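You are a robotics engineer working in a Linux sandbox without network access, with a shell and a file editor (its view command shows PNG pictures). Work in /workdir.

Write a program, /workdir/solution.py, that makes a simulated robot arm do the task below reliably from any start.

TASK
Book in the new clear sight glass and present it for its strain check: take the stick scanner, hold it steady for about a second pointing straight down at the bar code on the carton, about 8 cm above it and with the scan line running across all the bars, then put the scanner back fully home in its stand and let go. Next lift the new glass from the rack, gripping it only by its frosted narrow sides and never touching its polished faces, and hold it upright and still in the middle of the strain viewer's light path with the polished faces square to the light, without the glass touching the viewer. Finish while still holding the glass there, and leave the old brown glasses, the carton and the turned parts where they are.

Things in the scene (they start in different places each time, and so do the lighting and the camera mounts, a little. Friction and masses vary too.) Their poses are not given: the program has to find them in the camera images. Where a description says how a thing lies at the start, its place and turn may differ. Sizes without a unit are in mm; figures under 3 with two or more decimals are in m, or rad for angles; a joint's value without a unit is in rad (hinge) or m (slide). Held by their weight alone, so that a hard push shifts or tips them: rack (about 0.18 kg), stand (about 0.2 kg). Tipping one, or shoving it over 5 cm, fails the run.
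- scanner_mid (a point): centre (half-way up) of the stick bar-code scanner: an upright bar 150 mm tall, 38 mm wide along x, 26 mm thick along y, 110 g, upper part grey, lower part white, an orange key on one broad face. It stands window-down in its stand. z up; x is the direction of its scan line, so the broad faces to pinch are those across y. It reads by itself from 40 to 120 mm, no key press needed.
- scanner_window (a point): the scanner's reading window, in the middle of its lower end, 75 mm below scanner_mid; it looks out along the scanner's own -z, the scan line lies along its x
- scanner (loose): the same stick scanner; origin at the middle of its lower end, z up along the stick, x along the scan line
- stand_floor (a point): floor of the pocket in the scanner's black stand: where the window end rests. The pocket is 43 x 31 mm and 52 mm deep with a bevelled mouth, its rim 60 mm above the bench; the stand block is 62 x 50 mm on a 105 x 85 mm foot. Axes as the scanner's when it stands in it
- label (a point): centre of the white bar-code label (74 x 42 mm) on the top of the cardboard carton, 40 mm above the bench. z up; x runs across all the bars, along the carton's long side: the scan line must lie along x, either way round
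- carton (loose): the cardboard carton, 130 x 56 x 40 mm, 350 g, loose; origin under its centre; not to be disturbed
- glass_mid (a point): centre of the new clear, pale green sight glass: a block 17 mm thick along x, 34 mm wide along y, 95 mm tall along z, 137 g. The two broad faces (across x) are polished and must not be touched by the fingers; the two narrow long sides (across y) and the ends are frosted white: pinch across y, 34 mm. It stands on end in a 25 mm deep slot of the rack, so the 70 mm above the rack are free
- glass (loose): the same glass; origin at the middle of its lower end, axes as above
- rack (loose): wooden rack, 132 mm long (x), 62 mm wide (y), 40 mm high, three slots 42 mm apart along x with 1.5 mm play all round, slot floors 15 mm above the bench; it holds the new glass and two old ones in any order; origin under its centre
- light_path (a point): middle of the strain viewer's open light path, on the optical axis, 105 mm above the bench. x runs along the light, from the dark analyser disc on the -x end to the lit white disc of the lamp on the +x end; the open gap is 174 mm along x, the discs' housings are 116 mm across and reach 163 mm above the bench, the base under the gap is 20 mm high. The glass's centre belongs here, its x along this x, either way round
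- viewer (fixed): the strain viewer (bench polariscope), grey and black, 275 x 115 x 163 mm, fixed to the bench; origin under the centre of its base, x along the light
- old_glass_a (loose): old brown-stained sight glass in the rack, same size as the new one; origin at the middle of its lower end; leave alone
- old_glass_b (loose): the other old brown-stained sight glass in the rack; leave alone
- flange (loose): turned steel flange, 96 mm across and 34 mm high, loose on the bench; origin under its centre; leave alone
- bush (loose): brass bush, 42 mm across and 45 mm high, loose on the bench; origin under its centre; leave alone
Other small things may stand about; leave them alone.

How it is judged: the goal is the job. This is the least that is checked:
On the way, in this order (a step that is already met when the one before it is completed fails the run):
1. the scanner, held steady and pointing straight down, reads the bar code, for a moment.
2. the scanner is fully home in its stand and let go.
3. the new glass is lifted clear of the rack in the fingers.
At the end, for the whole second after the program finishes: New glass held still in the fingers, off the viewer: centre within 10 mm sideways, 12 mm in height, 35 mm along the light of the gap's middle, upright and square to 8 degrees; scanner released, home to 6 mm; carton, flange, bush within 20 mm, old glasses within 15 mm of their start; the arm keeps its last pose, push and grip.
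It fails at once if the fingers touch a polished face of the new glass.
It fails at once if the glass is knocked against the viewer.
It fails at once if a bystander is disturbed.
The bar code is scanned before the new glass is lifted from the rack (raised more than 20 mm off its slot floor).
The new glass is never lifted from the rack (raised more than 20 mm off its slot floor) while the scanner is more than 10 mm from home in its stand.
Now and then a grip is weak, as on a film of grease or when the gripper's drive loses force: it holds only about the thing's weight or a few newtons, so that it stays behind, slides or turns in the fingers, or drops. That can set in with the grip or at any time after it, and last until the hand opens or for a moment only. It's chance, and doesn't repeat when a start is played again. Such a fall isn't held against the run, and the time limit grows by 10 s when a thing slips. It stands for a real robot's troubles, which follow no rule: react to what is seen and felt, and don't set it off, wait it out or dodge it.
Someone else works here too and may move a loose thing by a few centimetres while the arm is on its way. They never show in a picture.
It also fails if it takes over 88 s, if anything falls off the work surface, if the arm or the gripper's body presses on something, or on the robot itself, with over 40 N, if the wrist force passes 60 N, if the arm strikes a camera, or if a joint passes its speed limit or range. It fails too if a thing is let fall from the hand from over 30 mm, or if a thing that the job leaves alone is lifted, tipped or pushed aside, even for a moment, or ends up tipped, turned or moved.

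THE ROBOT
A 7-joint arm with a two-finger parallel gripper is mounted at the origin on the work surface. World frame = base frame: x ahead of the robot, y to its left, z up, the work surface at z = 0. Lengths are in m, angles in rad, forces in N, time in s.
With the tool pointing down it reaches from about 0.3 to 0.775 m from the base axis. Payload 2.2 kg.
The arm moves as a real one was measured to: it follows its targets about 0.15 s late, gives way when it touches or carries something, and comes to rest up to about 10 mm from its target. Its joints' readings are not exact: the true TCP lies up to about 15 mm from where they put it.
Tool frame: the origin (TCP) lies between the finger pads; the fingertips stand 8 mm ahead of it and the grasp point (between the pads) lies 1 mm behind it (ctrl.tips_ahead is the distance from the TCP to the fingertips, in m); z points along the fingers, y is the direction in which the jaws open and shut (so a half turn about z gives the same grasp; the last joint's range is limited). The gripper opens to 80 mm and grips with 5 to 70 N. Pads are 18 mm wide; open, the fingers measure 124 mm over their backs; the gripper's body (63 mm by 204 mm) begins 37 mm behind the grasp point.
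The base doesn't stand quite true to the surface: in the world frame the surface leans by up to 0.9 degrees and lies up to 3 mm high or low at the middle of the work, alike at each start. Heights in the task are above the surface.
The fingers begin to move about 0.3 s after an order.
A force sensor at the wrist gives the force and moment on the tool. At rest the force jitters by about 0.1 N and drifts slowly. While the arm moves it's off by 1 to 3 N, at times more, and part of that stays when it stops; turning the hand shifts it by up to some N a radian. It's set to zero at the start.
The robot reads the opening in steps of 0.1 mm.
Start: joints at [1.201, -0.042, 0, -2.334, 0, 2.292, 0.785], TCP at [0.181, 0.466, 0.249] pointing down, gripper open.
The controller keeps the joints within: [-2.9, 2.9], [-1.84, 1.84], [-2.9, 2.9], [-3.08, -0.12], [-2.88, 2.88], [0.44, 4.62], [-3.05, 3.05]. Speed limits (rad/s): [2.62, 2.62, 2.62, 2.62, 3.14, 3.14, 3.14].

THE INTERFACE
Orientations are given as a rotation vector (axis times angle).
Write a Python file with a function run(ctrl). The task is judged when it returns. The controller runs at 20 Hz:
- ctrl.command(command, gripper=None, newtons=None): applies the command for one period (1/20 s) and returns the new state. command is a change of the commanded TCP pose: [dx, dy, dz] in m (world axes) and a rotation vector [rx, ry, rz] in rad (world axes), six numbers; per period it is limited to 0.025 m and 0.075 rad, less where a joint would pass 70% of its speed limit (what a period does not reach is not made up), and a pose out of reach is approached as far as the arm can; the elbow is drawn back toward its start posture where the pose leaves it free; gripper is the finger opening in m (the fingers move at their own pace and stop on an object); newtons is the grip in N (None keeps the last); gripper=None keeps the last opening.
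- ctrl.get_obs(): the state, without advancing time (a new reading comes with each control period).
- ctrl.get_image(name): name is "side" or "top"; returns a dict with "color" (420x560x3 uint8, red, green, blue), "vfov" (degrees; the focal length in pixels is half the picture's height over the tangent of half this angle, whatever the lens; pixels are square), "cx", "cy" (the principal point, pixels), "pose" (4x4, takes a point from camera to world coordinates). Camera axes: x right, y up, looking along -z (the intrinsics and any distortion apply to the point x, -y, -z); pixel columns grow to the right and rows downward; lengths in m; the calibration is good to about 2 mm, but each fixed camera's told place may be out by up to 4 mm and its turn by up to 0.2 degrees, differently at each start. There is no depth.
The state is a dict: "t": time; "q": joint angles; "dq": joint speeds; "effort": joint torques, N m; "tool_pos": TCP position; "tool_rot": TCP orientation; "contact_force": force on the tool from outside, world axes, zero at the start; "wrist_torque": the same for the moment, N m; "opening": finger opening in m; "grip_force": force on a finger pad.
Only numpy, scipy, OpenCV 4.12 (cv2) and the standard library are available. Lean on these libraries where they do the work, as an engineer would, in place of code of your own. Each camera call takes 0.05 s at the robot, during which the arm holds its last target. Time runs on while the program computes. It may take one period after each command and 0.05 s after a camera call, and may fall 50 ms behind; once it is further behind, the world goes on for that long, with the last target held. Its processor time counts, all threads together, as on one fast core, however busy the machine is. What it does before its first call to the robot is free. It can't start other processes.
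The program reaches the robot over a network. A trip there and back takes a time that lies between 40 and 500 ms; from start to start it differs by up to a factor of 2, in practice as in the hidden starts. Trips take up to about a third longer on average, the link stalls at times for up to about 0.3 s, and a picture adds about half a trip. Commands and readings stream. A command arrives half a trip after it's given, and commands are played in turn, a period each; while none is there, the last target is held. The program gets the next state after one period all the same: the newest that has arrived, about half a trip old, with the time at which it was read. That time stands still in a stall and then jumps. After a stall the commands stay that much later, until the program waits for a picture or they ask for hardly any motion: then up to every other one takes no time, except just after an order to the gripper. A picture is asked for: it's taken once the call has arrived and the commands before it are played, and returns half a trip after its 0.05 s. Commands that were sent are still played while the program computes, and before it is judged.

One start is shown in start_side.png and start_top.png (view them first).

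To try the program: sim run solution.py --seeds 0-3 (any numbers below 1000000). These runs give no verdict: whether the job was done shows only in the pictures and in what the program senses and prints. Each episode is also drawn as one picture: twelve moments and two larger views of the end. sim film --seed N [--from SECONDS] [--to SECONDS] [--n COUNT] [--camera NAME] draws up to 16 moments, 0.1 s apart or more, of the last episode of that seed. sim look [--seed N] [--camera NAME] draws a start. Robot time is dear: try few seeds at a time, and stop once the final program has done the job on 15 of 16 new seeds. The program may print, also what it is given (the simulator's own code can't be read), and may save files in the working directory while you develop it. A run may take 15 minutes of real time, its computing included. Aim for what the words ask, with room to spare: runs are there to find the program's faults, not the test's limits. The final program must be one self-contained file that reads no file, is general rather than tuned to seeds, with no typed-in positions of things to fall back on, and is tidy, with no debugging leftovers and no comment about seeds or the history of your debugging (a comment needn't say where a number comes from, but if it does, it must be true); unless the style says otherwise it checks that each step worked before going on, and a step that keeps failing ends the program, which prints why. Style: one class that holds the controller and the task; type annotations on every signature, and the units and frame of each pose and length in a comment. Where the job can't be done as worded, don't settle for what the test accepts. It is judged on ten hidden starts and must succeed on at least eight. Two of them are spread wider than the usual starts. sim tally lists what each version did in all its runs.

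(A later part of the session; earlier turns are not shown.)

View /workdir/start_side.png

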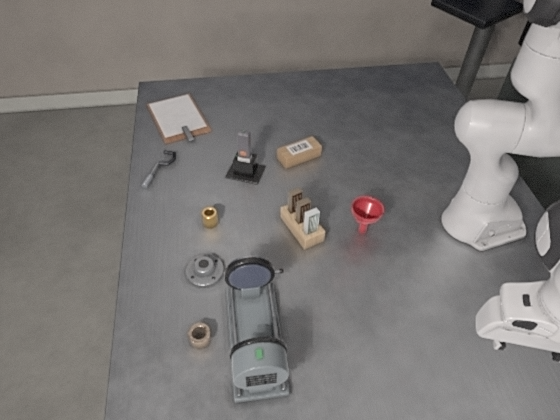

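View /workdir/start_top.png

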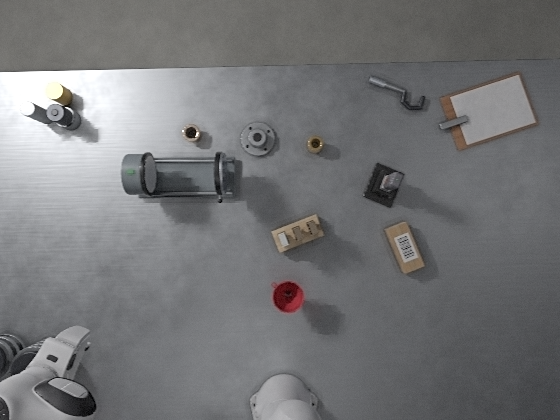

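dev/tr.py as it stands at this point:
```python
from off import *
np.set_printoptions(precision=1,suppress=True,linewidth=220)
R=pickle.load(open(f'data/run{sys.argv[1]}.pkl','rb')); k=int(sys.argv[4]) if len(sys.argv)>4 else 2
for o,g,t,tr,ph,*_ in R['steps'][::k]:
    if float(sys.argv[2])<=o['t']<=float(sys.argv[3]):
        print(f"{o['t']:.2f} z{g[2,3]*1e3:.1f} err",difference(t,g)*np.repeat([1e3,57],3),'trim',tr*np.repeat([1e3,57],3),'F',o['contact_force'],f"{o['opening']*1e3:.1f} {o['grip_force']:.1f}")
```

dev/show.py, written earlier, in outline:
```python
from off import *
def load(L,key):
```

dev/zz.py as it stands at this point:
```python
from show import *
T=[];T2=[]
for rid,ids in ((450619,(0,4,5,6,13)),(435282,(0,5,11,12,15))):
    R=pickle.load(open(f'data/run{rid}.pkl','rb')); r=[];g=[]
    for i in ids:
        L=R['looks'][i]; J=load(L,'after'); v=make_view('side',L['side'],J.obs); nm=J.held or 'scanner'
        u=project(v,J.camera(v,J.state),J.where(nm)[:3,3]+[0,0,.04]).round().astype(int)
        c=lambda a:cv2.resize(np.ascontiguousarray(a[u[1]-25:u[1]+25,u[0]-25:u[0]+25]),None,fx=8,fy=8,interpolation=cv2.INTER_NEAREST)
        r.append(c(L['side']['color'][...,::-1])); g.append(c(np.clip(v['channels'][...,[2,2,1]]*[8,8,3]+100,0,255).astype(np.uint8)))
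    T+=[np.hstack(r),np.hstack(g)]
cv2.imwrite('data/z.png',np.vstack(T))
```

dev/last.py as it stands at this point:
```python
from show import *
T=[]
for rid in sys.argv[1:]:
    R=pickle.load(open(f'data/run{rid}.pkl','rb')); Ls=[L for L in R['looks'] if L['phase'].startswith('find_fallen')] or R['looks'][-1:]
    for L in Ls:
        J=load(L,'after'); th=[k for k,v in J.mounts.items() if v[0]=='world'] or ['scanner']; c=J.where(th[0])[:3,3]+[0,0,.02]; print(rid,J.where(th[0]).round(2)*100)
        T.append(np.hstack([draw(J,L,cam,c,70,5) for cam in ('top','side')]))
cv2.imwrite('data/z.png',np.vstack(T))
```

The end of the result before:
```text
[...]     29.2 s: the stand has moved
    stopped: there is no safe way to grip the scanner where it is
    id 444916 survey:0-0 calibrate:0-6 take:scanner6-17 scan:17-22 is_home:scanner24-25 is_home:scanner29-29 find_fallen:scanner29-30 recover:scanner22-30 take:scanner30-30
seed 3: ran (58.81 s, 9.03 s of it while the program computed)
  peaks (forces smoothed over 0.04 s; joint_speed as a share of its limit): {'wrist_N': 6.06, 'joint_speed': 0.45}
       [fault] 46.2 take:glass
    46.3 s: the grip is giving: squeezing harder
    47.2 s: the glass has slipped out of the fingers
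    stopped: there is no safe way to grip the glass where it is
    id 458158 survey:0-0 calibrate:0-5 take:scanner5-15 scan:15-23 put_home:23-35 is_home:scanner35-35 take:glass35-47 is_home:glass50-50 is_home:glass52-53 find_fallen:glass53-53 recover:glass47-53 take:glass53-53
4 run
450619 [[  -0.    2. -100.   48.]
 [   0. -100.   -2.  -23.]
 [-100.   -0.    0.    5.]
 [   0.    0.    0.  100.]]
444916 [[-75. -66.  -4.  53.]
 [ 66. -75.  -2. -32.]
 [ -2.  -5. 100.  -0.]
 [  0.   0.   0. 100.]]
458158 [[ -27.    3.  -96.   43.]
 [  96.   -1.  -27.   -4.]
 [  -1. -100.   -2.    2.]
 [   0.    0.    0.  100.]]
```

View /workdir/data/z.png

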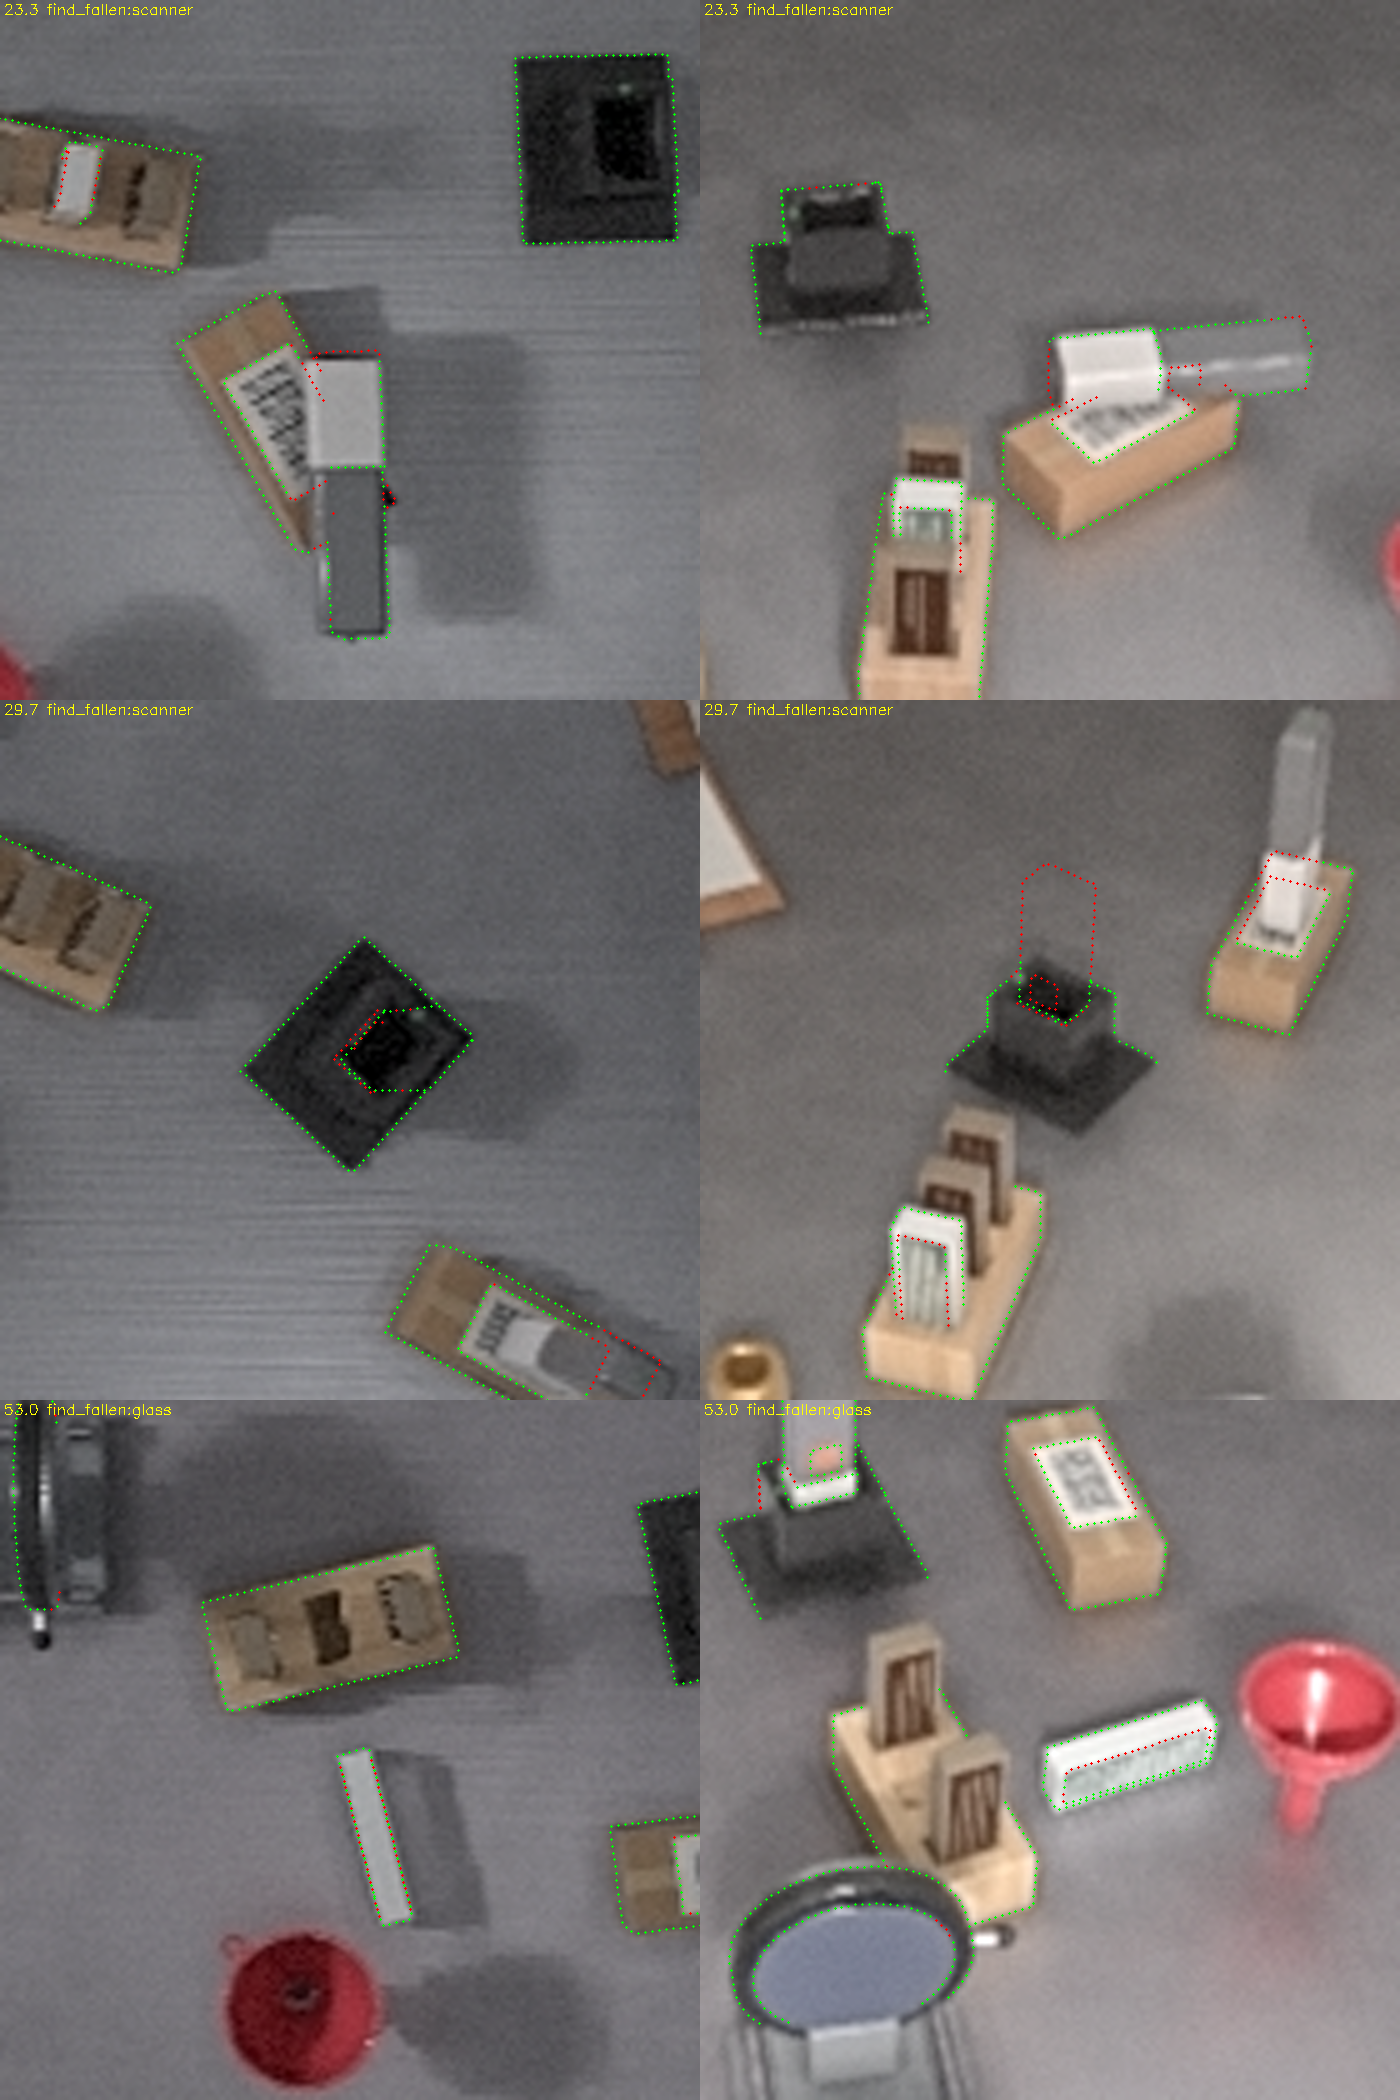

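```bash
cd /workdir; export OMP_NUM_THREADS=1; python3 dev/show.py 435282 13 42; python3 dev/tr.py 435282 15.6 16.8 1 | cut -c1-14,100-;  python3 dev/tr.py 435282 23 27 3 | cut -c1-50,100-
```

View /workdir/data/z.png

```text
14.2 look:stand hand[-0.  -0.5  0.1  0. ]0.96 stand[-0.2  0.5 -0.1 -0.2]0.89 scanner[ 0.5 -0.3  0.2  0. ]0.90 [  1.    0.1 122.8] 25.9 39.5 [-0.3  0.2 -1.1]
17.7 look:carton hand[-0.5 -0.3 -0.  -0.1]0.82 carton[ 0.4 -0.8  0.4 -0.1]0.76 scanner[-0.2  0.1 -0.9 -0.1]0.76 [  1.3   0.1 123.7] 25.6 69.8 [-0.3 -0.1 -1. ]
19.8 look:carton hand[-0.1 -0.1  0.  -0.1]0.78 carton[ 0.3 -0.3  0.1 -0.1]0.75 scanner[-0.5 -0.2 -0.4 -0. ]0.71 [  1.    0.1 124.1] 25.6 70.0 [-0.3 -0.1 -1. ]
23.0 look:stand hand[ 0.3  0.7 -0.   0. ]0.95 stand[-0.1  0.6 -0.3 -0.3]0.85 scanner[ 0.3  0.6 -3.3  0. ]0.90 [  0.9   0.  127.4] 25.6 70.0 [-0.1  0.1 -0.4]
26.3 look:stand hand[ 0.2 -0.4 -0.3  0. ]0.96 stand[ 0.8  0.6 -0.1 -0.5]0.86 scanner[ 0.2 -0.3 -1.3 -0. ]0.91 [  0.9   0.  128.5] 25.6 70.0 [-0.3 -0.1 -1.1]
27.7 look:stand hand[-0.1 -0.2 -0.1  0. ]0.97 stand[ 0.2  0.5 -0.1 -0.3]0.88 scanner[-0.2 -0.3 -1.6 -0. ]0.91 [  0.9   0.1 130. ] 25.6 70.0 [-0.3  0.1 -1.1]
30.5 look:stand hand[0.1 0.1 0.2 0. ]0.97 stand[-0.2  0.3 -0.1 -0.2]0.83 scanner[ 0.3 -0.1  0.2  0. ]0.90 [  0.9   0.1 130. ] 25.6 70.0 [-0.4 -0.1 -0.6]
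32.0 look:stand hand[-0.   0.  -0.1 -0. ]0.97 stand[-0.1  0.2 -0.1 -0.2]0.89 scanner[ 0.1  0.1 -0.5 -0. ]0.90 [  1.1   0.1 130.4] 25.6 70.0 [-0.5 -0.1 -0.8]
35.1 look:stand hand[ 0.  -0.1 -0.1  0. ]0.97 stand[-0.1  0.  -0.1 -0.2]0.83 scanner[-0.1 -0.2  0.  -0. ]0.88 [  0.9   0.2 130.3] 25.6 70.0 [-0.4 -0.2 -0.3]
36.6 look:stand hand[ 0.   0.  -0.1  0. ]0.97 stand[-0.1  0.1 -0.1 -0.1]0.90 scanner[ 0.1  0.  -0.6 -0. ]0.90 [  0.9   0.2 130.8] 25.6 70.0 [-0.5 -0.1 -0.9]
39.7 look:stand hand[-0.  -0.1 -0.   0. ]0.97 stand[-0.1  0.1 -0.  -0.1]0.83 scanner[-0.1 -0.2  0.2 -0. ]0.89 [  0.8   0.3 130.7] 25.6 70.0 [-0.5 -0.  -0. ]
15.61 z258.2 e8.8] F [ 0.2  1.  -1.6] 25.9 39.5
15.65 z258.2 e8.8] F [-0.3  1.3 -1.6] 26.3 4.9
15.71 z258.2 e8.8] F [-0.5  0.5 -2.1] 25.9 39.7
15.76 z258.1 e8.8] F [ 0.6  1.9 -3.1] 25.6 69.6
15.81 z258.1 e8.8] F [ 0.9  0.8 -2.7] 25.6 69.6
15.86 z258.1 e8.8] F [-0.6 -0.2 -1.2] 25.6 69.6
15.91 z258.1 e8.8] F [ 0.4 -0.6 -1.5] 25.6 69.6
15.95 z258.0 e    -28.8] F [ 0.7 -0.9 -0.5] 26.1 12.6
16.01 z258.0 e8.8] F [ 0.6 -2.  -0.8] 26.0 14.4
16.06 z258.0 e8.8] F [-1.2 -2.2 -3.1] 25.6 69.8
16.11 z258.0 e8.8] F [-2.4 -2.  -2.4] 25.6 69.8
16.16 z258.0 e8.8] F [-1.3  1.3 -0.3] 25.6 69.8
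16.21 z258.0 e8.8] F [-2.  -0.  -1.9] 25.6 69.8
16.26 z258.0 e8.8] F [-0.4  0.2 -0.8] 25.6 69.8
16.31 z258.0 e8.8] F [-0.6  0.6 -0.8] 25.6 69.8
16.36 z258.0 e8.8] F [-2.1 -1.1 -1.1] 25.6 69.8
16.41 z258.0 e8.8] F [-1.3 -1.2 -1.4] 25.6 69.8
16.46 z258.0 e8.8] F [-1.1 -0.7 -1.4] 25.6 69.8
16.51 z256.9 e8.8] F [-1.2 -0.7 -1.6] 25.6 69.8
16.56 z254.4 e8.8] F [-0.3  0.1 -1.7] 25.6 69.8
16.61 z251.1 e8.8] F [ 0.2  0.  -1. ] 25.6 69.8
16.66 z247.8 e8.8] F [ 0.1 -0.1 -0.7] 25.6 69.8
16.71 z245.3 e8.8] F [-0.1  0.1 -0.7] 25.6 69.8
16.76 z244.2 e8.8] F [-0.6 -0.2 -0.2] 25.6 69.8
23.37 z209.3 err [ 2.6  0.5  3.6  0.  -0.4  0.1] t6.7] F [-0.4 -0.  -0.9] 25.6 70.0
23.52 z203.7 err [ 1.8  0.5  8.2  0.1 -0.3  0.2] t3.3] F [-0.2 -0.1 -0.9] 25.6 70.0
23.68 z197.5 err [-1.1  1.   9.9  0.2  0.1  0.3] t7.8] F [-0.7 -0.3 -0.5] 25.6 70.0
23.82 z194.6 err [-2.4  1.3  6.8  0.3  0.2  0.4] t5. ] F [ 0.2 -0.5 -1.1] 25.6 70.0
23.98 z194.6 err [-2.4  1.2  1.1  0.3  0.3  0.4] t8.7] F [ 0.2  0.5 -1. ] 25.6 70.0
24.12 z194.6 err [-2.1  1.   0.   0.3  0.2  0.4] t4.1] F [-0.5 -0.2 -0.9] 25.6 70.0
24.27 z194.6 err [-1.4  0.6  1.1  0.2  0.1  0.4] t0.3] F [-0.2 -0.1 -0.3] 25.6 70.0
24.43 z194.6 err [-1.2  0.6  1.3  0.2  0.1  0.4] t3.4] F [-0.4 -0.  -1. ] 25.6 70.0
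24.57 z194.6 err [-1.3  0.5  1.3  0.2  0.1  0.4] t6.5] F [-0.5 -0.1 -0.9] 25.6 70.0
24.73 z194.6 err [-1.2  0.5  1.1  0.2  0.1  0.4] t9.6] F [-0.3  0.2 -0.8] 25.6 70.0
24.87 z194.6 err [-1.   0.3  0.7  0.2  0.1  0.4] t2.7] F [-0.5  0.  -0.8] 25.6 70.0
25.02 z194.6 err [-0.7  0.2  0.4  0.2  0.   0.4] t5.6] F [-0.2 -0.  -0.8] 25.6 70.0
25.18 z194.4 err [-0.5  0.1  0.3  0.2  0.   0.4] t7.8] F [-0.2  0.1 -0.8] 25.6 70.0
25.32 z192.3 err [-0.3  0.   2.4  0.2 -0.   0.4] t9.7] F [-0.2  0.  -0.6] 25.6 70.0
25.48 z188.0 err [ 0.4 -0.3  5.6  0.1 -0.2  0.3] t0.6] F [-0.3 -0.  -0.6] 25.6 70.0
25.62 z182.1 err [ 0.7 -0.4  8.1  0.1 -0.2  0.3] t8.7] F [-0.   0.2  4.6] 25.6 70.0
25.77 z190.2 err [-0.  -0.3 -4.1 -0.1 -0.  -0.1] t7.9] F [-0.6 -0.  -0.8] 25.6 70.0
25.92 z190.2 err [ 1.3 -0.9 -3.3 -0.2 -0.2 -0.1] t7.9] F [ 0.   0.1 -1.1] 25.6 70.0
26.07 z190.2 err [ 3.3 -1.8  1.4 -0.3 -0.4 -0.1] t7.9] F [ 0.3 -0.2 -0.5] 25.6 70.0
26.76 z193.9 err [ 3.5 -1.5 -2.2 -0.2 -0.4 -0. ] t4.8] F [-0.4 -0.1 -1.1] 25.6 70.0
26.91 z206.3 err [  3.6  -1.6 -14.3  -0.2  -0.4  -3     5.5] F [-0.6 -0.2 -1.2] 25.6 70.0
```

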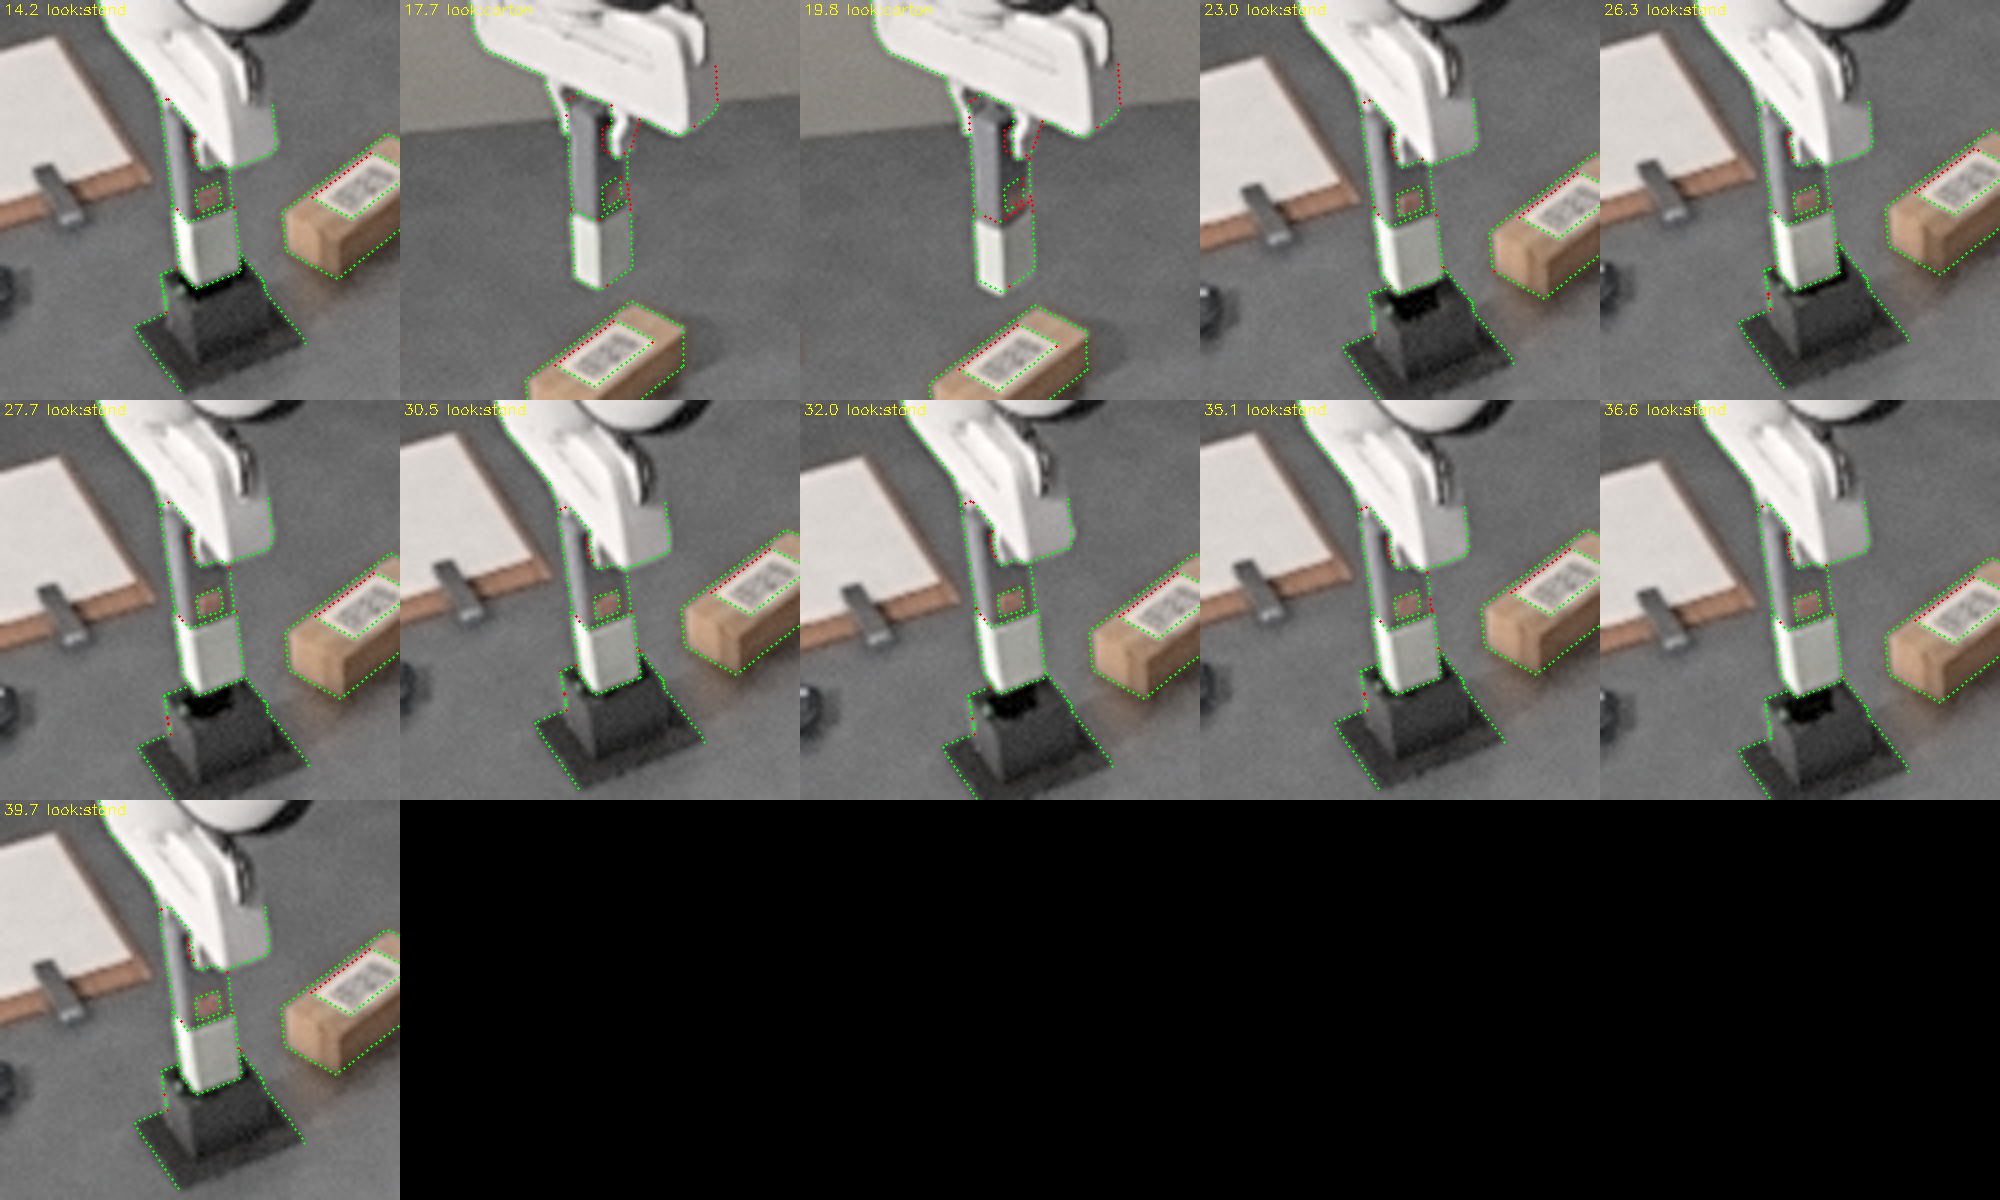

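```bash
cd /workdir; export OMP_NUM_THREADS=1; cat > dev/ins.py <<'E'
from show import *
for rid in sys.argv[1:]:
    R=pickle.load(open(f'data/run{rid}.pkl','rb')); S=R['steps']; P=lambda o:pose(o['tool_pos'],o['tool_rot'])
    g=[s[0] for s in S if s[0]['grip_force']>20][0]; G=P(g); last=-9; print(rid)
    for o,gl,t,tr,ph,_ in S:
        if ph.startswith('put_home') and o['grip_force']>20 and (o['contact_force'][2]>1.5 and o['t']>last+1):
            last=o['t']; M=np.linalg.inv(G)@P(o); print('  contact',round(o['t'],1),M[:3,3]*1e3,Rotation.from_matrix(M[:3,:3]).as_rotvec()*57,o['contact_force'],o['wrist_torque']*1e3)
    for L in R['looks']:
        if 'stand' in L['phase'] or 'survey' in L['phase']:
            J=load(L,'after'); print('  ',round(J.obs['t'],1),J.state[PART['stand']]*[1e3,1e3,57],J.state[PART['scanner']]*np.repeat([1e3,57],3),J.state[PART['joints']]*570,J.state[PART['side']]*np.repeat([1e3,570],3),J.state[PART['bench']]*[1e3,570,570])
E
python3 dev/ins.py 435282 435869 432804; sim film --seed 1 --from 25.2 --to 26.2 --n 4 --camera top
```

```text
435282
  contact 25.6 [  0.8   1.9 -57.7] [ 0.  -0.5 -0.1] [-0.   0.2  4.6] [235.1 174.4 -16.6]
  contact 29.9 [  1.9   0.4 -58.1] [ 0.1 -0.8  0.8] [-0.9  0.4  4.3] [240.3 202.5   8.2]
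  contact 34.5 [  1.8  -0.1 -58.2] [-0.  -0.9  1.7] [-1.7  0.4  4.2] [220.7 306.2  22. ]
  contact 39.1 [  1.4  -0.2 -58.1] [-0.  -0.9  1.7] [-1.5  1.   6.7] [596.1 389.5   8.6]
   0.1 [ 646.9 -303.1   22.2] [ 0.1  0.5 -0.  -0.1 -0.  -0.3] [0. 0. 0. 0. 0. 0. 0.] [-0.6  2.   1.3  0.7  0.3 -0.4] [-0.7 -5.1 -2.5]
   7.4 [ 649.1 -305.    22. ] [ 0.2  0.8 -0.  -0.2 -0.  -0.4] [-1.2  4.5  5.5 -3.   4.   1.1 -1.2] [-0.5  1.8  0.6  0.2 -0.8 -0.3] [-1.1 -4.6 -3.2]
   9.3 [ 648.9 -305.9   21.9] [ 0.1  0.8 -0.  -0.2 -0.1 -0.4] [-1.1  5.   5.5 -3.4  4.6  1.6 -0.8] [-0.6  2.   0.   0.1 -0.7 -0.2] [-1.7 -4.2 -3.1]
   14.2 [ 648.7 -305.4   21.7] [-0.7 -0.  -0.  -0.   0.6  0. ] [-1.   5.2  5.2 -3.2  4.5  1.6 -1. ] [-0.4  2.   0.2  0.1 -0.7 -0.2] [-1.7 -4.1 -3. ]
   23.0 [ 648.5 -305.5   21.4] [-0.7 -0.   4.5 -0.   0.6  0. ] [-0.4  5.7  4.1 -2.3  6.   0.6 -1.2] [-0.   2.  -0.1 -0.1 -0.4 -0.1] [-1.8 -4.4 -2.5]
   26.3 [ 649.3 -304.9   20.9] [-0.8  0.   5.6 -0.   0.7  0. ] [-0.4  5.9  4.1 -2.2  6.2  0.6 -1.4] [ 0.   2.   0.  -0.1 -0.4 -0.1] [-1.9 -4.3 -2.5]
   27.7 [ 649.6 -304.4   20.7] [-0.9  0.   7.1 -0.   0.7  0.1] [-0.3  5.9  4.  -2.2  6.1  0.6 -1.5] [ 0.1  2.1  0.2 -0.  -0.3 -0.1] [-2.  -4.3 -2.6]
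   30.5 [ 649.4 -304.1   20.4] [-0.9  0.   7.1 -0.1  0.7  0.1] [-0.3  5.9  4.  -2.3  6.   0.7 -1.5] [ 0.2  2.1  0.3  0.  -0.3 -0.1] [-2.  -4.2 -2.7]
   32.0 [ 649.3 -303.9   20.2] [-0.9  0.   7.5 -0.1  0.7  0.1] [-0.3  5.9  4.  -2.3  5.9  0.8 -1.6] [ 0.2  2.1  0.3  0.1 -0.2 -0.1] [-2.  -4.1 -2.7]
   35.1 [ 649.2 -303.9   20. ] [-0.9  0.   7.5 -0.1  0.7  0.1] [-0.3  6.   4.  -2.3  5.9  0.9 -1.6] [ 0.3  2.2  0.4  0.1 -0.2 -0.1] [-2.1 -4.  -2.8]
   36.6 [ 649.1 -303.7   19.8] [-0.9  0.   8.  -0.1  0.7  0.1] [-0.3  6.   4.  -2.3  5.8  1.  -1.6] [ 0.3  2.2  0.4  0.1 -0.2 -0.1] [-2.1 -4.  -2.8]
   39.7 [ 649.  -303.6   19.7] [-0.9  0.   7.8 -0.1  0.6  0.1] [-0.3  6.1  4.  -2.3  5.8  1.  -1.6] [ 0.4  2.2  0.4  0.1 -0.1 -0.1] [-2.1 -3.9 -2.9]
435869
   0.1 [ 606.6 -247.4  174.3] [ 0.3  0.3 -0.  -0.   0.   0. ] [0. 0. 0. 0. 0. 0. 0.] [-0.5 -0.7  1.2 -0.2  0.1 -1.3] [-0.6 -1.5  1.7]
   8.1 [ 608.3 -248.3  174.2] [ 0.5  0.2 -0.  -0.   0.   0. ] [ 2.5  3.5  0.9 -3.7  3.1  1.4  1.3] [-0.2 -0.9  0.3 -0.7 -0.8 -1.4] [-0.8 -0.8  0.3]
   10.7 [ 609.  -248.1  174.2] [ 0.5  0.1 -0.  -0.   0.   0.1] [ 1.8  4.7  1.5 -2.7  4.3  1.5  0.6] [ 0.1 -0.9 -0.1 -0.8 -0.9 -1.3] [-0.9 -0.8 -0.2]
   17.6 [ 609.1 -248.5  174. ] [-0.4  0.   0.9  0.   0.2 -0. ] [ 1.9  5.   1.1 -2.6  3.7  1.7  1.2] [ 0.2 -1.1  0.  -0.7 -0.8 -1.3] [-0.9 -0.8 -0.4]
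   27.1 [ 609.1 -248.6  173.9] [-0.6  0.   1.3  0.1  0.6 -0. ] [ 1.6  4.9  1.1 -2.8  4.2  1.9  1.1] [ 0.1 -1.1  0.5 -0.6 -1.  -1.4] [-1.  -1.2 -0.3]
   33.0 [ 609.1 -248.6  173.9] [ 0.1  0.5  0.  -0.1  0.  -0. ] [ 1.4  5.1  1.2 -2.7  4.4  1.8  1. ] [ 0.1 -1.1  0.3 -0.7 -1.  -1.4] [-1.1 -1.3 -0.5]
432804
   0.1 [ 580.1 -264.7  170.2] [ 0.2  0.4  0.  -0.1  0.  -0.1] [0. 0. 0. 0. 0. 0. 0.] [-0.8 -1.6 -0.   0.1  0.2 -0.2] [-0.2 -4.1 -2.9]
   8.8 [ 580.3 -265.3  170.3] [ 0.3  0.5  0.  -0.1  0.  -0.1] [ 2.4  0.8  1.6 -4.7  3.1  1.3  1.3] [-1.8 -2.1 -0.9 -0.1 -0.5 -0.3] [-0.1 -2.7 -3. ]
   11.7 [ 580.8 -265.3  170.2] [ 0.4  0.5  0.  -0.1  0.1 -0.2] [ 1.8  2.1  2.  -3.5  4.   0.6  2.1] [-1.7 -2.1 -1.3 -0.2 -0.7 -0.2] [-0.3 -2.6 -3.1]
   19.0 [ 582.9 -266.1  170.5] [-0.4  0.   0.4  0.   0.3  0. ] [ 2.   3.   1.4 -2.1  4.3  0.1  3.8] [-1.4 -2.5 -1.3 -0.2 -0.8 -0.2] [-0.4 -2.7 -3.4]
   28.6 [ 584.  -265.8  170.6] [ 0.1  0.   1.7  0.1  0.1 -0. ] [ 3.   3.8  0.7 -1.2  5.6  0.2  2.7] [-1.  -1.9 -0.9 -0.1 -1.1 -0.4] [-0.6 -3.5 -3. ]
   36.0 [ 584.1 -265.8  170.7] [-0.4  0.3  0.  -0.  -0.   0. ] [ 3.   4.1  0.6 -1.   6.  -0.1  2.9] [-1.  -1.9 -1.  -0.2 -1.1 -0.3] [-0.8 -3.5 -2.8]
picture: /workdir/pics/part_1_1.png
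```

```bash
cd /workdir; export OMP_NUM_THREADS=1; cat > dev/zz.py <<'E'
from show import *
R=pickle.load(open('data/run435282.pkl','rb')); Ls=R['looks']; J=load(Ls[0],'after'); v=make_view('side',Ls[0]['side'],J.obs)
u=project(v,J.camera(v,J.state),J.where('stand')[:3,3]+[0,0,.055]).round().astype(int); T=[]
for i in (0,3,4,5,7,8,10,14):
    im=cv2.resize(np.clip(Ls[i]['side']['color'][u[1]-26:u[1]+26,u[0]-22:u[0]+22,::-1]*1.6,0,255).astype(np.uint8),None,fx=11,fy=11,interpolation=cv2.INTER_CUBIC)
    im[::55,::3]=(0,255,255); im[::3,::55]=(0,255,255); cv2.putText(im,'%.1f'%Ls[i]['before']['obs']['t'],(5,20),0,.7,(0,0,255),2); T.append(im)
cv2.imwrite('data/z.png',np.vstack([np.hstack(T[:4]),np.hstack(T[4:])]))
E
python3 dev/zz.py; python3 dev/tr.py 435282 10.5 14.5 2 | cut -c1-50,100-
```

View /workdir/data/z.png

```text
10.55 z134.3 err [ 0.3 -0.6 -0.  -0.1 -0.   0.3] t3.9] F [-0.2 -0.1  0. ] 75.0 0.0
10.65 z134.3 err [ 0.2 -0.5 -0.3 -0.1  0.   0.3] t3. ] F [-0.3 -0.   0.1] 75.0 0.0
10.75 z134.3 err [ 0.1 -0.4 -0.5 -0.   0.   0.2] t3. ] F [-0.3  0.2  0. ] 75.0 0.0
10.85 z134.3 err [ 0.1 -0.3 -0.8 -0.   0.   0.1] t3. ] F [-0.5  0.2  0.2] 75.0 0.0
10.95 z134.3 err [ 0.  -0.3 -1.  -0.   0.1  0.1] t3. ] F [-0.2  0.2  0.3] 75.0 0.0
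11.05 z134.3 err [-0.1 -0.2 -1.2  0.   0.1  0.1] t3. ] F [-0.4  0.1  0.2] 71.0 0.0
11.15 z134.3 err [-0.1 -0.2 -1.4  0.   0.1  0.1] t3. ] F [-0.2  0.  -0.2] 61.7 0.0
11.25 z134.3 err [-0.2 -0.2 -1.5  0.   0.1  0.1] t3. ] F [-0.2  0.   0.2] 51.8 0.0
11.35 z134.3 err [-0.2 -0.1 -1.7  0.   0.1  0.1] t3. ] F [-0.1  0.1 -0. ] 41.8 0.0
11.45 z134.3 err [-0.3 -0.1 -1.8  0.   0.1  0.1] t3. ] F [-0.2 -0.1 -0. ] 31.8 0.0
11.55 z134.3 err [-0.3 -0.1 -1.9  0.1  0.2  0.1] t3. ] F [-0.4  0.   0.1] 25.9 39.4
11.65 z134.3 err [-0.2 -0.1 -1.9  0.1  0.2  0.1] t3. ] F [-0.4 -0.   0.4] 25.9 39.4
11.74 z134.3 err [-0.2 -0.1 -1.9  0.1  0.1  0.1] t3. ] F [-0.3 -0.1  0.7] 25.9 39.4
11.85 z134.7 err [-0.1 -0.1 -2.3  0.1  0.1  0.1] t3.7] F [-0.5 -0.1  0.8] 25.9 39.4
11.95 z136.0 err [ 0.  -0.2 -3.4  0.1  0.1  0.1] t5. ] F [-0.1 -0.2 -1.2] 25.9 39.5
12.05 z138.0 err [ 0.3 -0.6 -4.   0.   0.   0. ] t6.3] F [ 0.1 -0.2 -1.2] 25.9 39.5
12.15 z140.6 err [ 0.8 -1.  -4.4 -0.  -0.1  0. ] t6.6] F [-0.4  0.  -1.3] 25.9 39.5
12.25 z143.8 err [ 1.3 -1.1 -5.4 -0.1 -0.3  0. ] t5.2] F [-0.6  0.4 -0.9] 25.9 39.5
12.35 z147.4 err [ 1.9 -1.1 -6.8 -0.2 -0.4  0. ] t2.1] F [-0.1 -0.2 -1.4] 25.9 39.5
12.45 z151.3 err [ 2.3 -1.2 -7.7 -0.2 -0.4  0. ] t2.5] F [-0.6 -0.1 -0.8] 25.9 39.5
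12.55 z155.6 err [ 2.5 -1.5 -8.4 -0.1 -0.3  0. ] t7.4] F [-0.3  0.  -0.4] 25.9 39.5
12.65 z159.9 err [ 2.5 -1.5 -8.8 -0.1 -0.2  0. ] t1.9] F [-0.4 -0.1 -0.5] 25.9 39.5
12.75 z164.4 err [ 2.3 -1.5 -9.1 -0.1 -0.2  0. ] t5.8] F [-1.1 -0.8 -0.5] 25.9 39.5
12.85 z168.8 err [ 2.1 -1.3 -9.  -0.1 -0.2 -0. ] t9.4] F [-0.3  0.  -1. ] 25.9 39.5
12.95 z173.1 err [ 1.7 -0.9 -8.7 -0.  -0.2 -0. ] t3. ] F [-0.1  0.3 -0.2] 25.9 39.5
13.05 z177.2 err [ 1.5 -0.4 -8.1  0.  -0.2  0. ] t6. ] F [-0.8  0.2 -0.6] 25.9 39.5
13.15 z181.0 err [ 1.3 -0.1 -7.4  0.1 -0.1  0. ] t8.1] F [-0.6  0.5 -0.5] 25.9 39.5
13.25 z184.4 err [ 1.   0.1 -6.6  0.1 -0.1  0. ] t9.5] F [ 0.3  0.6 -0.8] 25.9 39.5
13.35 z187.3 err [ 0.6  0.2 -5.8  0.1 -0.1  0. ] t0.4] F [ 0.1 -0.1 -1.2] 25.9 39.5
13.45 z189.7 err [ 0.3  0.3 -4.7  0.1 -0.1 -0. ] t0.9] F [-0.6 -0.7 -0.8] 25.9 39.5
13.55 z191.3 err [ 0.   0.3 -3.3  0.1 -0.  -0. ] t1. ] F [-0.4  0.1 -0.6] 25.9 39.5
13.65 z192.2 err [-0.2  0.3 -1.8  0.1 -0.  -0. ] t0.8] F [-0.  -0.1 -1.2] 25.9 39.5
13.75 z192.3 err [-0.4  0.4 -0.2  0.1 -0.  -0. ] t0.3] F [-0.1 -0.2 -0.8] 25.9 39.5
13.85 z192.3 err [-0.5  0.4  0.5  0.1  0.  -0. ] t9.7] F [ 0.  -0.  -1.2] 25.9 39.5
13.95 z192.3 err [-0.5  0.5  0.5  0.1  0.  -0. ] t8.8] F [-0.4  0.1 -1.1] 25.9 39.5
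```

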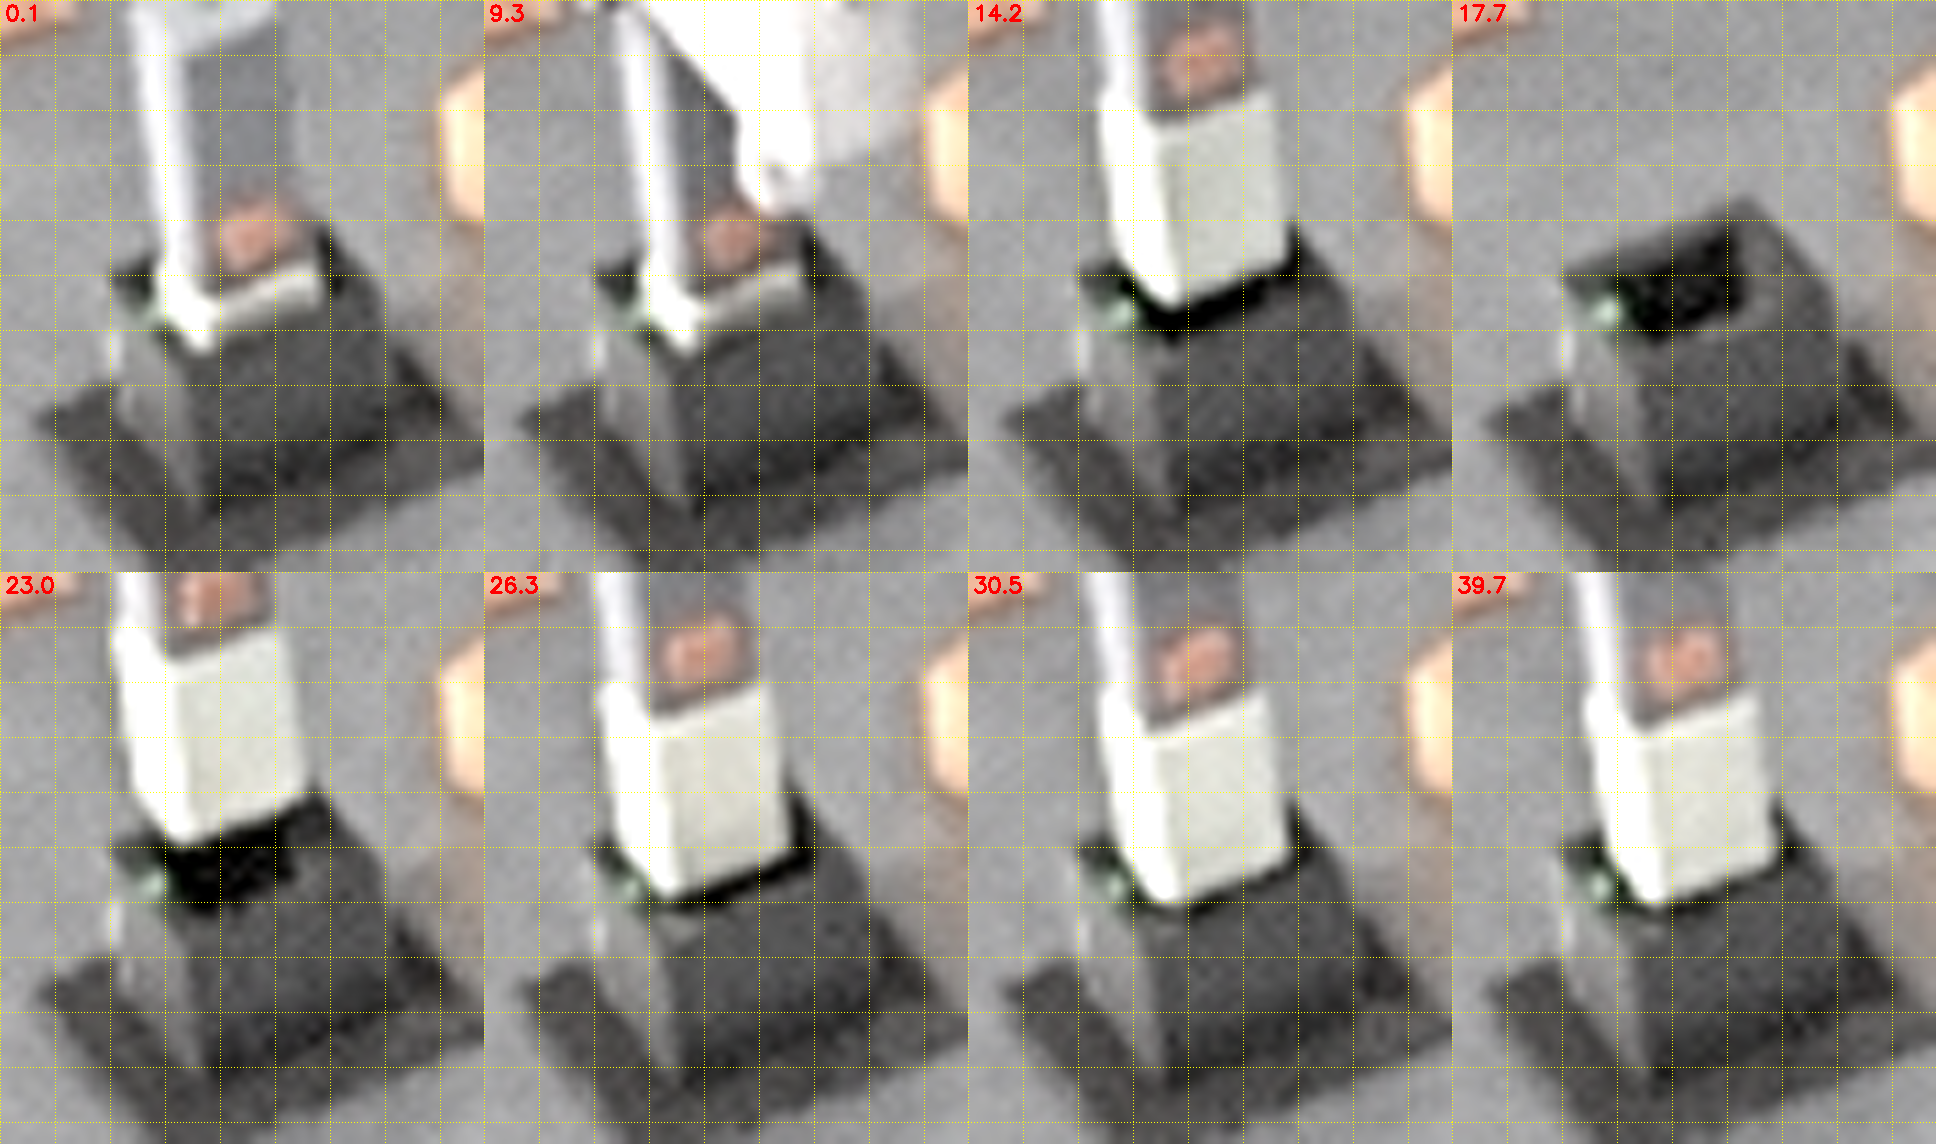

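```bash
cd /workdir; export OMP_NUM_THREADS=1; python3 - <<'E'
import sys; sys.path.insert(0,'dev')
from show import *
R=pickle.load(open('data/run435282.pkl','rb')); S=R['steps']; P=lambda o:pose(o['tool_pos'],o['tool_rot'])
G=P([s[0] for s in S if s[0]['grip_force']>20][0])
for o,*_ in S:
    if any(-.25<o['t']-t<.25 for t in (25.62,29.9,34.5,39.1)) or 13.6<o['t']<13.8:
        print(round(o['t'],2),'window',apply(np.linalg.inv(G)@P(o),np.array([0,0,.13]))*1e3,G[:3,:3].T@o['contact_force'],G[:3,:3].T@o['wrist_torque']*1e3)
print(G.round(2))
E
```

```text
13.65 window [ 0.   0.8 72.1] [-0.   0.   1.2] [ 13.5 -41.9  -7.4]
13.7 window [-0.1  0.7 71.1] [-0.5 -0.   1.5] [ 24.2 -34.1  -4.9]
13.75 window [-0.2  0.7 70.4] [-0.1  0.1  0.8] [ 11.9 -22.   -0.5]
25.38 window [-1.2  1.2 67.8] [-0.4 -0.4  0.9] [3.7 8.4 4.3]
25.43 window [-0.9  1.5 68.2] [-0.6 -0.4  0.5] [10.4 -5.7  1.4]
25.48 window [-0.7  1.6 68.9] [-0.2 -0.1  0.6] [18.7 -3.1  7.1]
25.52 window [-0.6  1.7 69.8] [-0.4 -0.   1.1] [  2.2   1.  -10.2]
25.57 window [-0.5  1.7 71. ] [-0.5 -0.3  0.6] [ 9.1 -1.8  5.5]
25.62 window [-0.3  1.9 72.2] [ 0.  -0.  -4.6] [282.8 -76.   14.8]
25.68 window [-0.1  2.2 72.7] [-0.2  0.7  0.5] [-111.3   11.8   -6.7]
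25.73 window [-0.2  2.2 74.2] [-0.3  1.   0.7] [-132.5    9.5    0. ]
25.77 window [-0.4  2.2 76.3] [-0.6 -0.2  0.8] [-162.1   23.9   -1.5]
25.82 window [-0.7  2.1 77.7] [-0.6  0.   2.8] [-54.6 -74.5 -17. ]
29.68 window [ 0.  -0.  67.1] [0. 0. 1.] [ 7.8 12.3 -2.3]
29.73 window [-0.  -0.  68.3] [-0.1 -0.5  0.6] [ 2.7 -0.1 -2.6]
29.77 window [-0.  -0.1 69.8] [-1.1 -0.5  0.5] [14.6  2.5  7.3]
29.82 window [-0.1 -0.1 71.4] [-0.4 -0.1  0.7] [10.   7.2 17.2]
29.88 window [ 0.1  0.3 71.9] [-0.7 -0.6 -4.3] [298.  -99.5 -10.6]
29.93 window [ 0.2  0.3 71.9] [-1.1 -0.6 -4.8] [ 341.4 -169.4  -18.7]
29.98 window [ 0.2  0.3 72. ] [-1.2 -0.8 -6.7] [ 394.1 -238.6  -22.7]
30.02 window [ 0.2  0.4 72.1] [-1.5 -0.9 -8.8] [ 506.7 -293.7  -25.9]
30.07 window [ 0.5  0.6 71.7] [-0.5 -0.2 -2. ] [ 208.6 -169.5   -3.8]
30.12 window [ 0.6  0.7 71.5] [-0.3 -0.1 -0. ] [ 16.7 -23.    4.3]
34.29 window [-0.5 -0.4 66.7] [-0.8  0.1  0.6] [26.8 17.9  7.7]
34.34 window [-0.5 -0.4 67.9] [-0.9  0.2  0.9] [7.9 2.3 5.3]
34.39 window [-0.4 -0.4 69.3] [-0.9 -0.1  0.9] [15.1  5.2 -2. ]
34.44 window [-0.4 -0.5 71. ] [-0.3 -0.1  0.8] [13.7 16.5 -5.2]
34.49 window [-0.2 -0.1 71.8] [-1.5 -0.9 -4.2] [ 318.  -202.7  -27.2]
34.54 window [-0.1  0.  71.8] [-1.1 -0.7 -4.9] [ 340.4 -189.   -18.7]
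34.58 window [-0.2 -0.  71.9] [-1.3 -0.5 -6.3] [ 344.4 -207.9  -17.8]
34.64 window [-0.1  0.1 72. ] [-1.5 -0.9 -8.6] [ 490.6 -268.1  -16.8]
34.69 window [ 0.1  0.3 71.6] [-1.  -0.3 -2.3] [ 248.3 -156.3  -15.7]
34.74 window [ 0.2  0.4 71.5] [-0.5 -0.  -0. ] [51.6  8.   5.4]
38.86 window [-0.9 -0.4 66.2] [-0.5  0.1  0.9] [14.1  4.5  0.4]
38.9 window [-0.9 -0.4 67.2] [-0.8 -0.2  1.3] [ 7.6 20.2  2.3]
38.96 window [-0.9 -0.5 68.9] [-0.5 -0.4  0.8] [11.7  5.1  0.2]
39.01 window [-0.9 -0.5 70.5] [-0.7 -0.8  0.5] [ 5.5 13.4  3.5]
39.06 window [-0.7 -0.2 71.8] [-1.  -1.3 -6.7] [ 697.7 -142.3  -11.9]
39.11 window [-0.6  0.  71.8] [-0.9 -0.8 -5.3] [ 346.2 -161.2  -13.8]
39.16 window [-0.6 -0.  71.9] [-1.2 -0.9 -6.1] [ 345.7 -201.5   -9.2]
39.21 window [-0.6  0.  72. ] [-1.5 -1.2 -8.2] [ 454.5 -246.9  -21.5]
39.26 window [-0.3  0.3 71.6] [-1.  -1.  -2.4] [ 256.4 -150.4  -11.7]
39.31 window [-0.2  0.4 71.5] [-0.5 -0.2 -0.2] [49.2  6.6 -2.2]
[[ 0.9  0.4  0.   0.7]
 [ 0.4 -0.9 -0.  -0.3]
 [ 0.   0.  -1.   0.1]
 [ 0.   0.   0.   1. ]]
```

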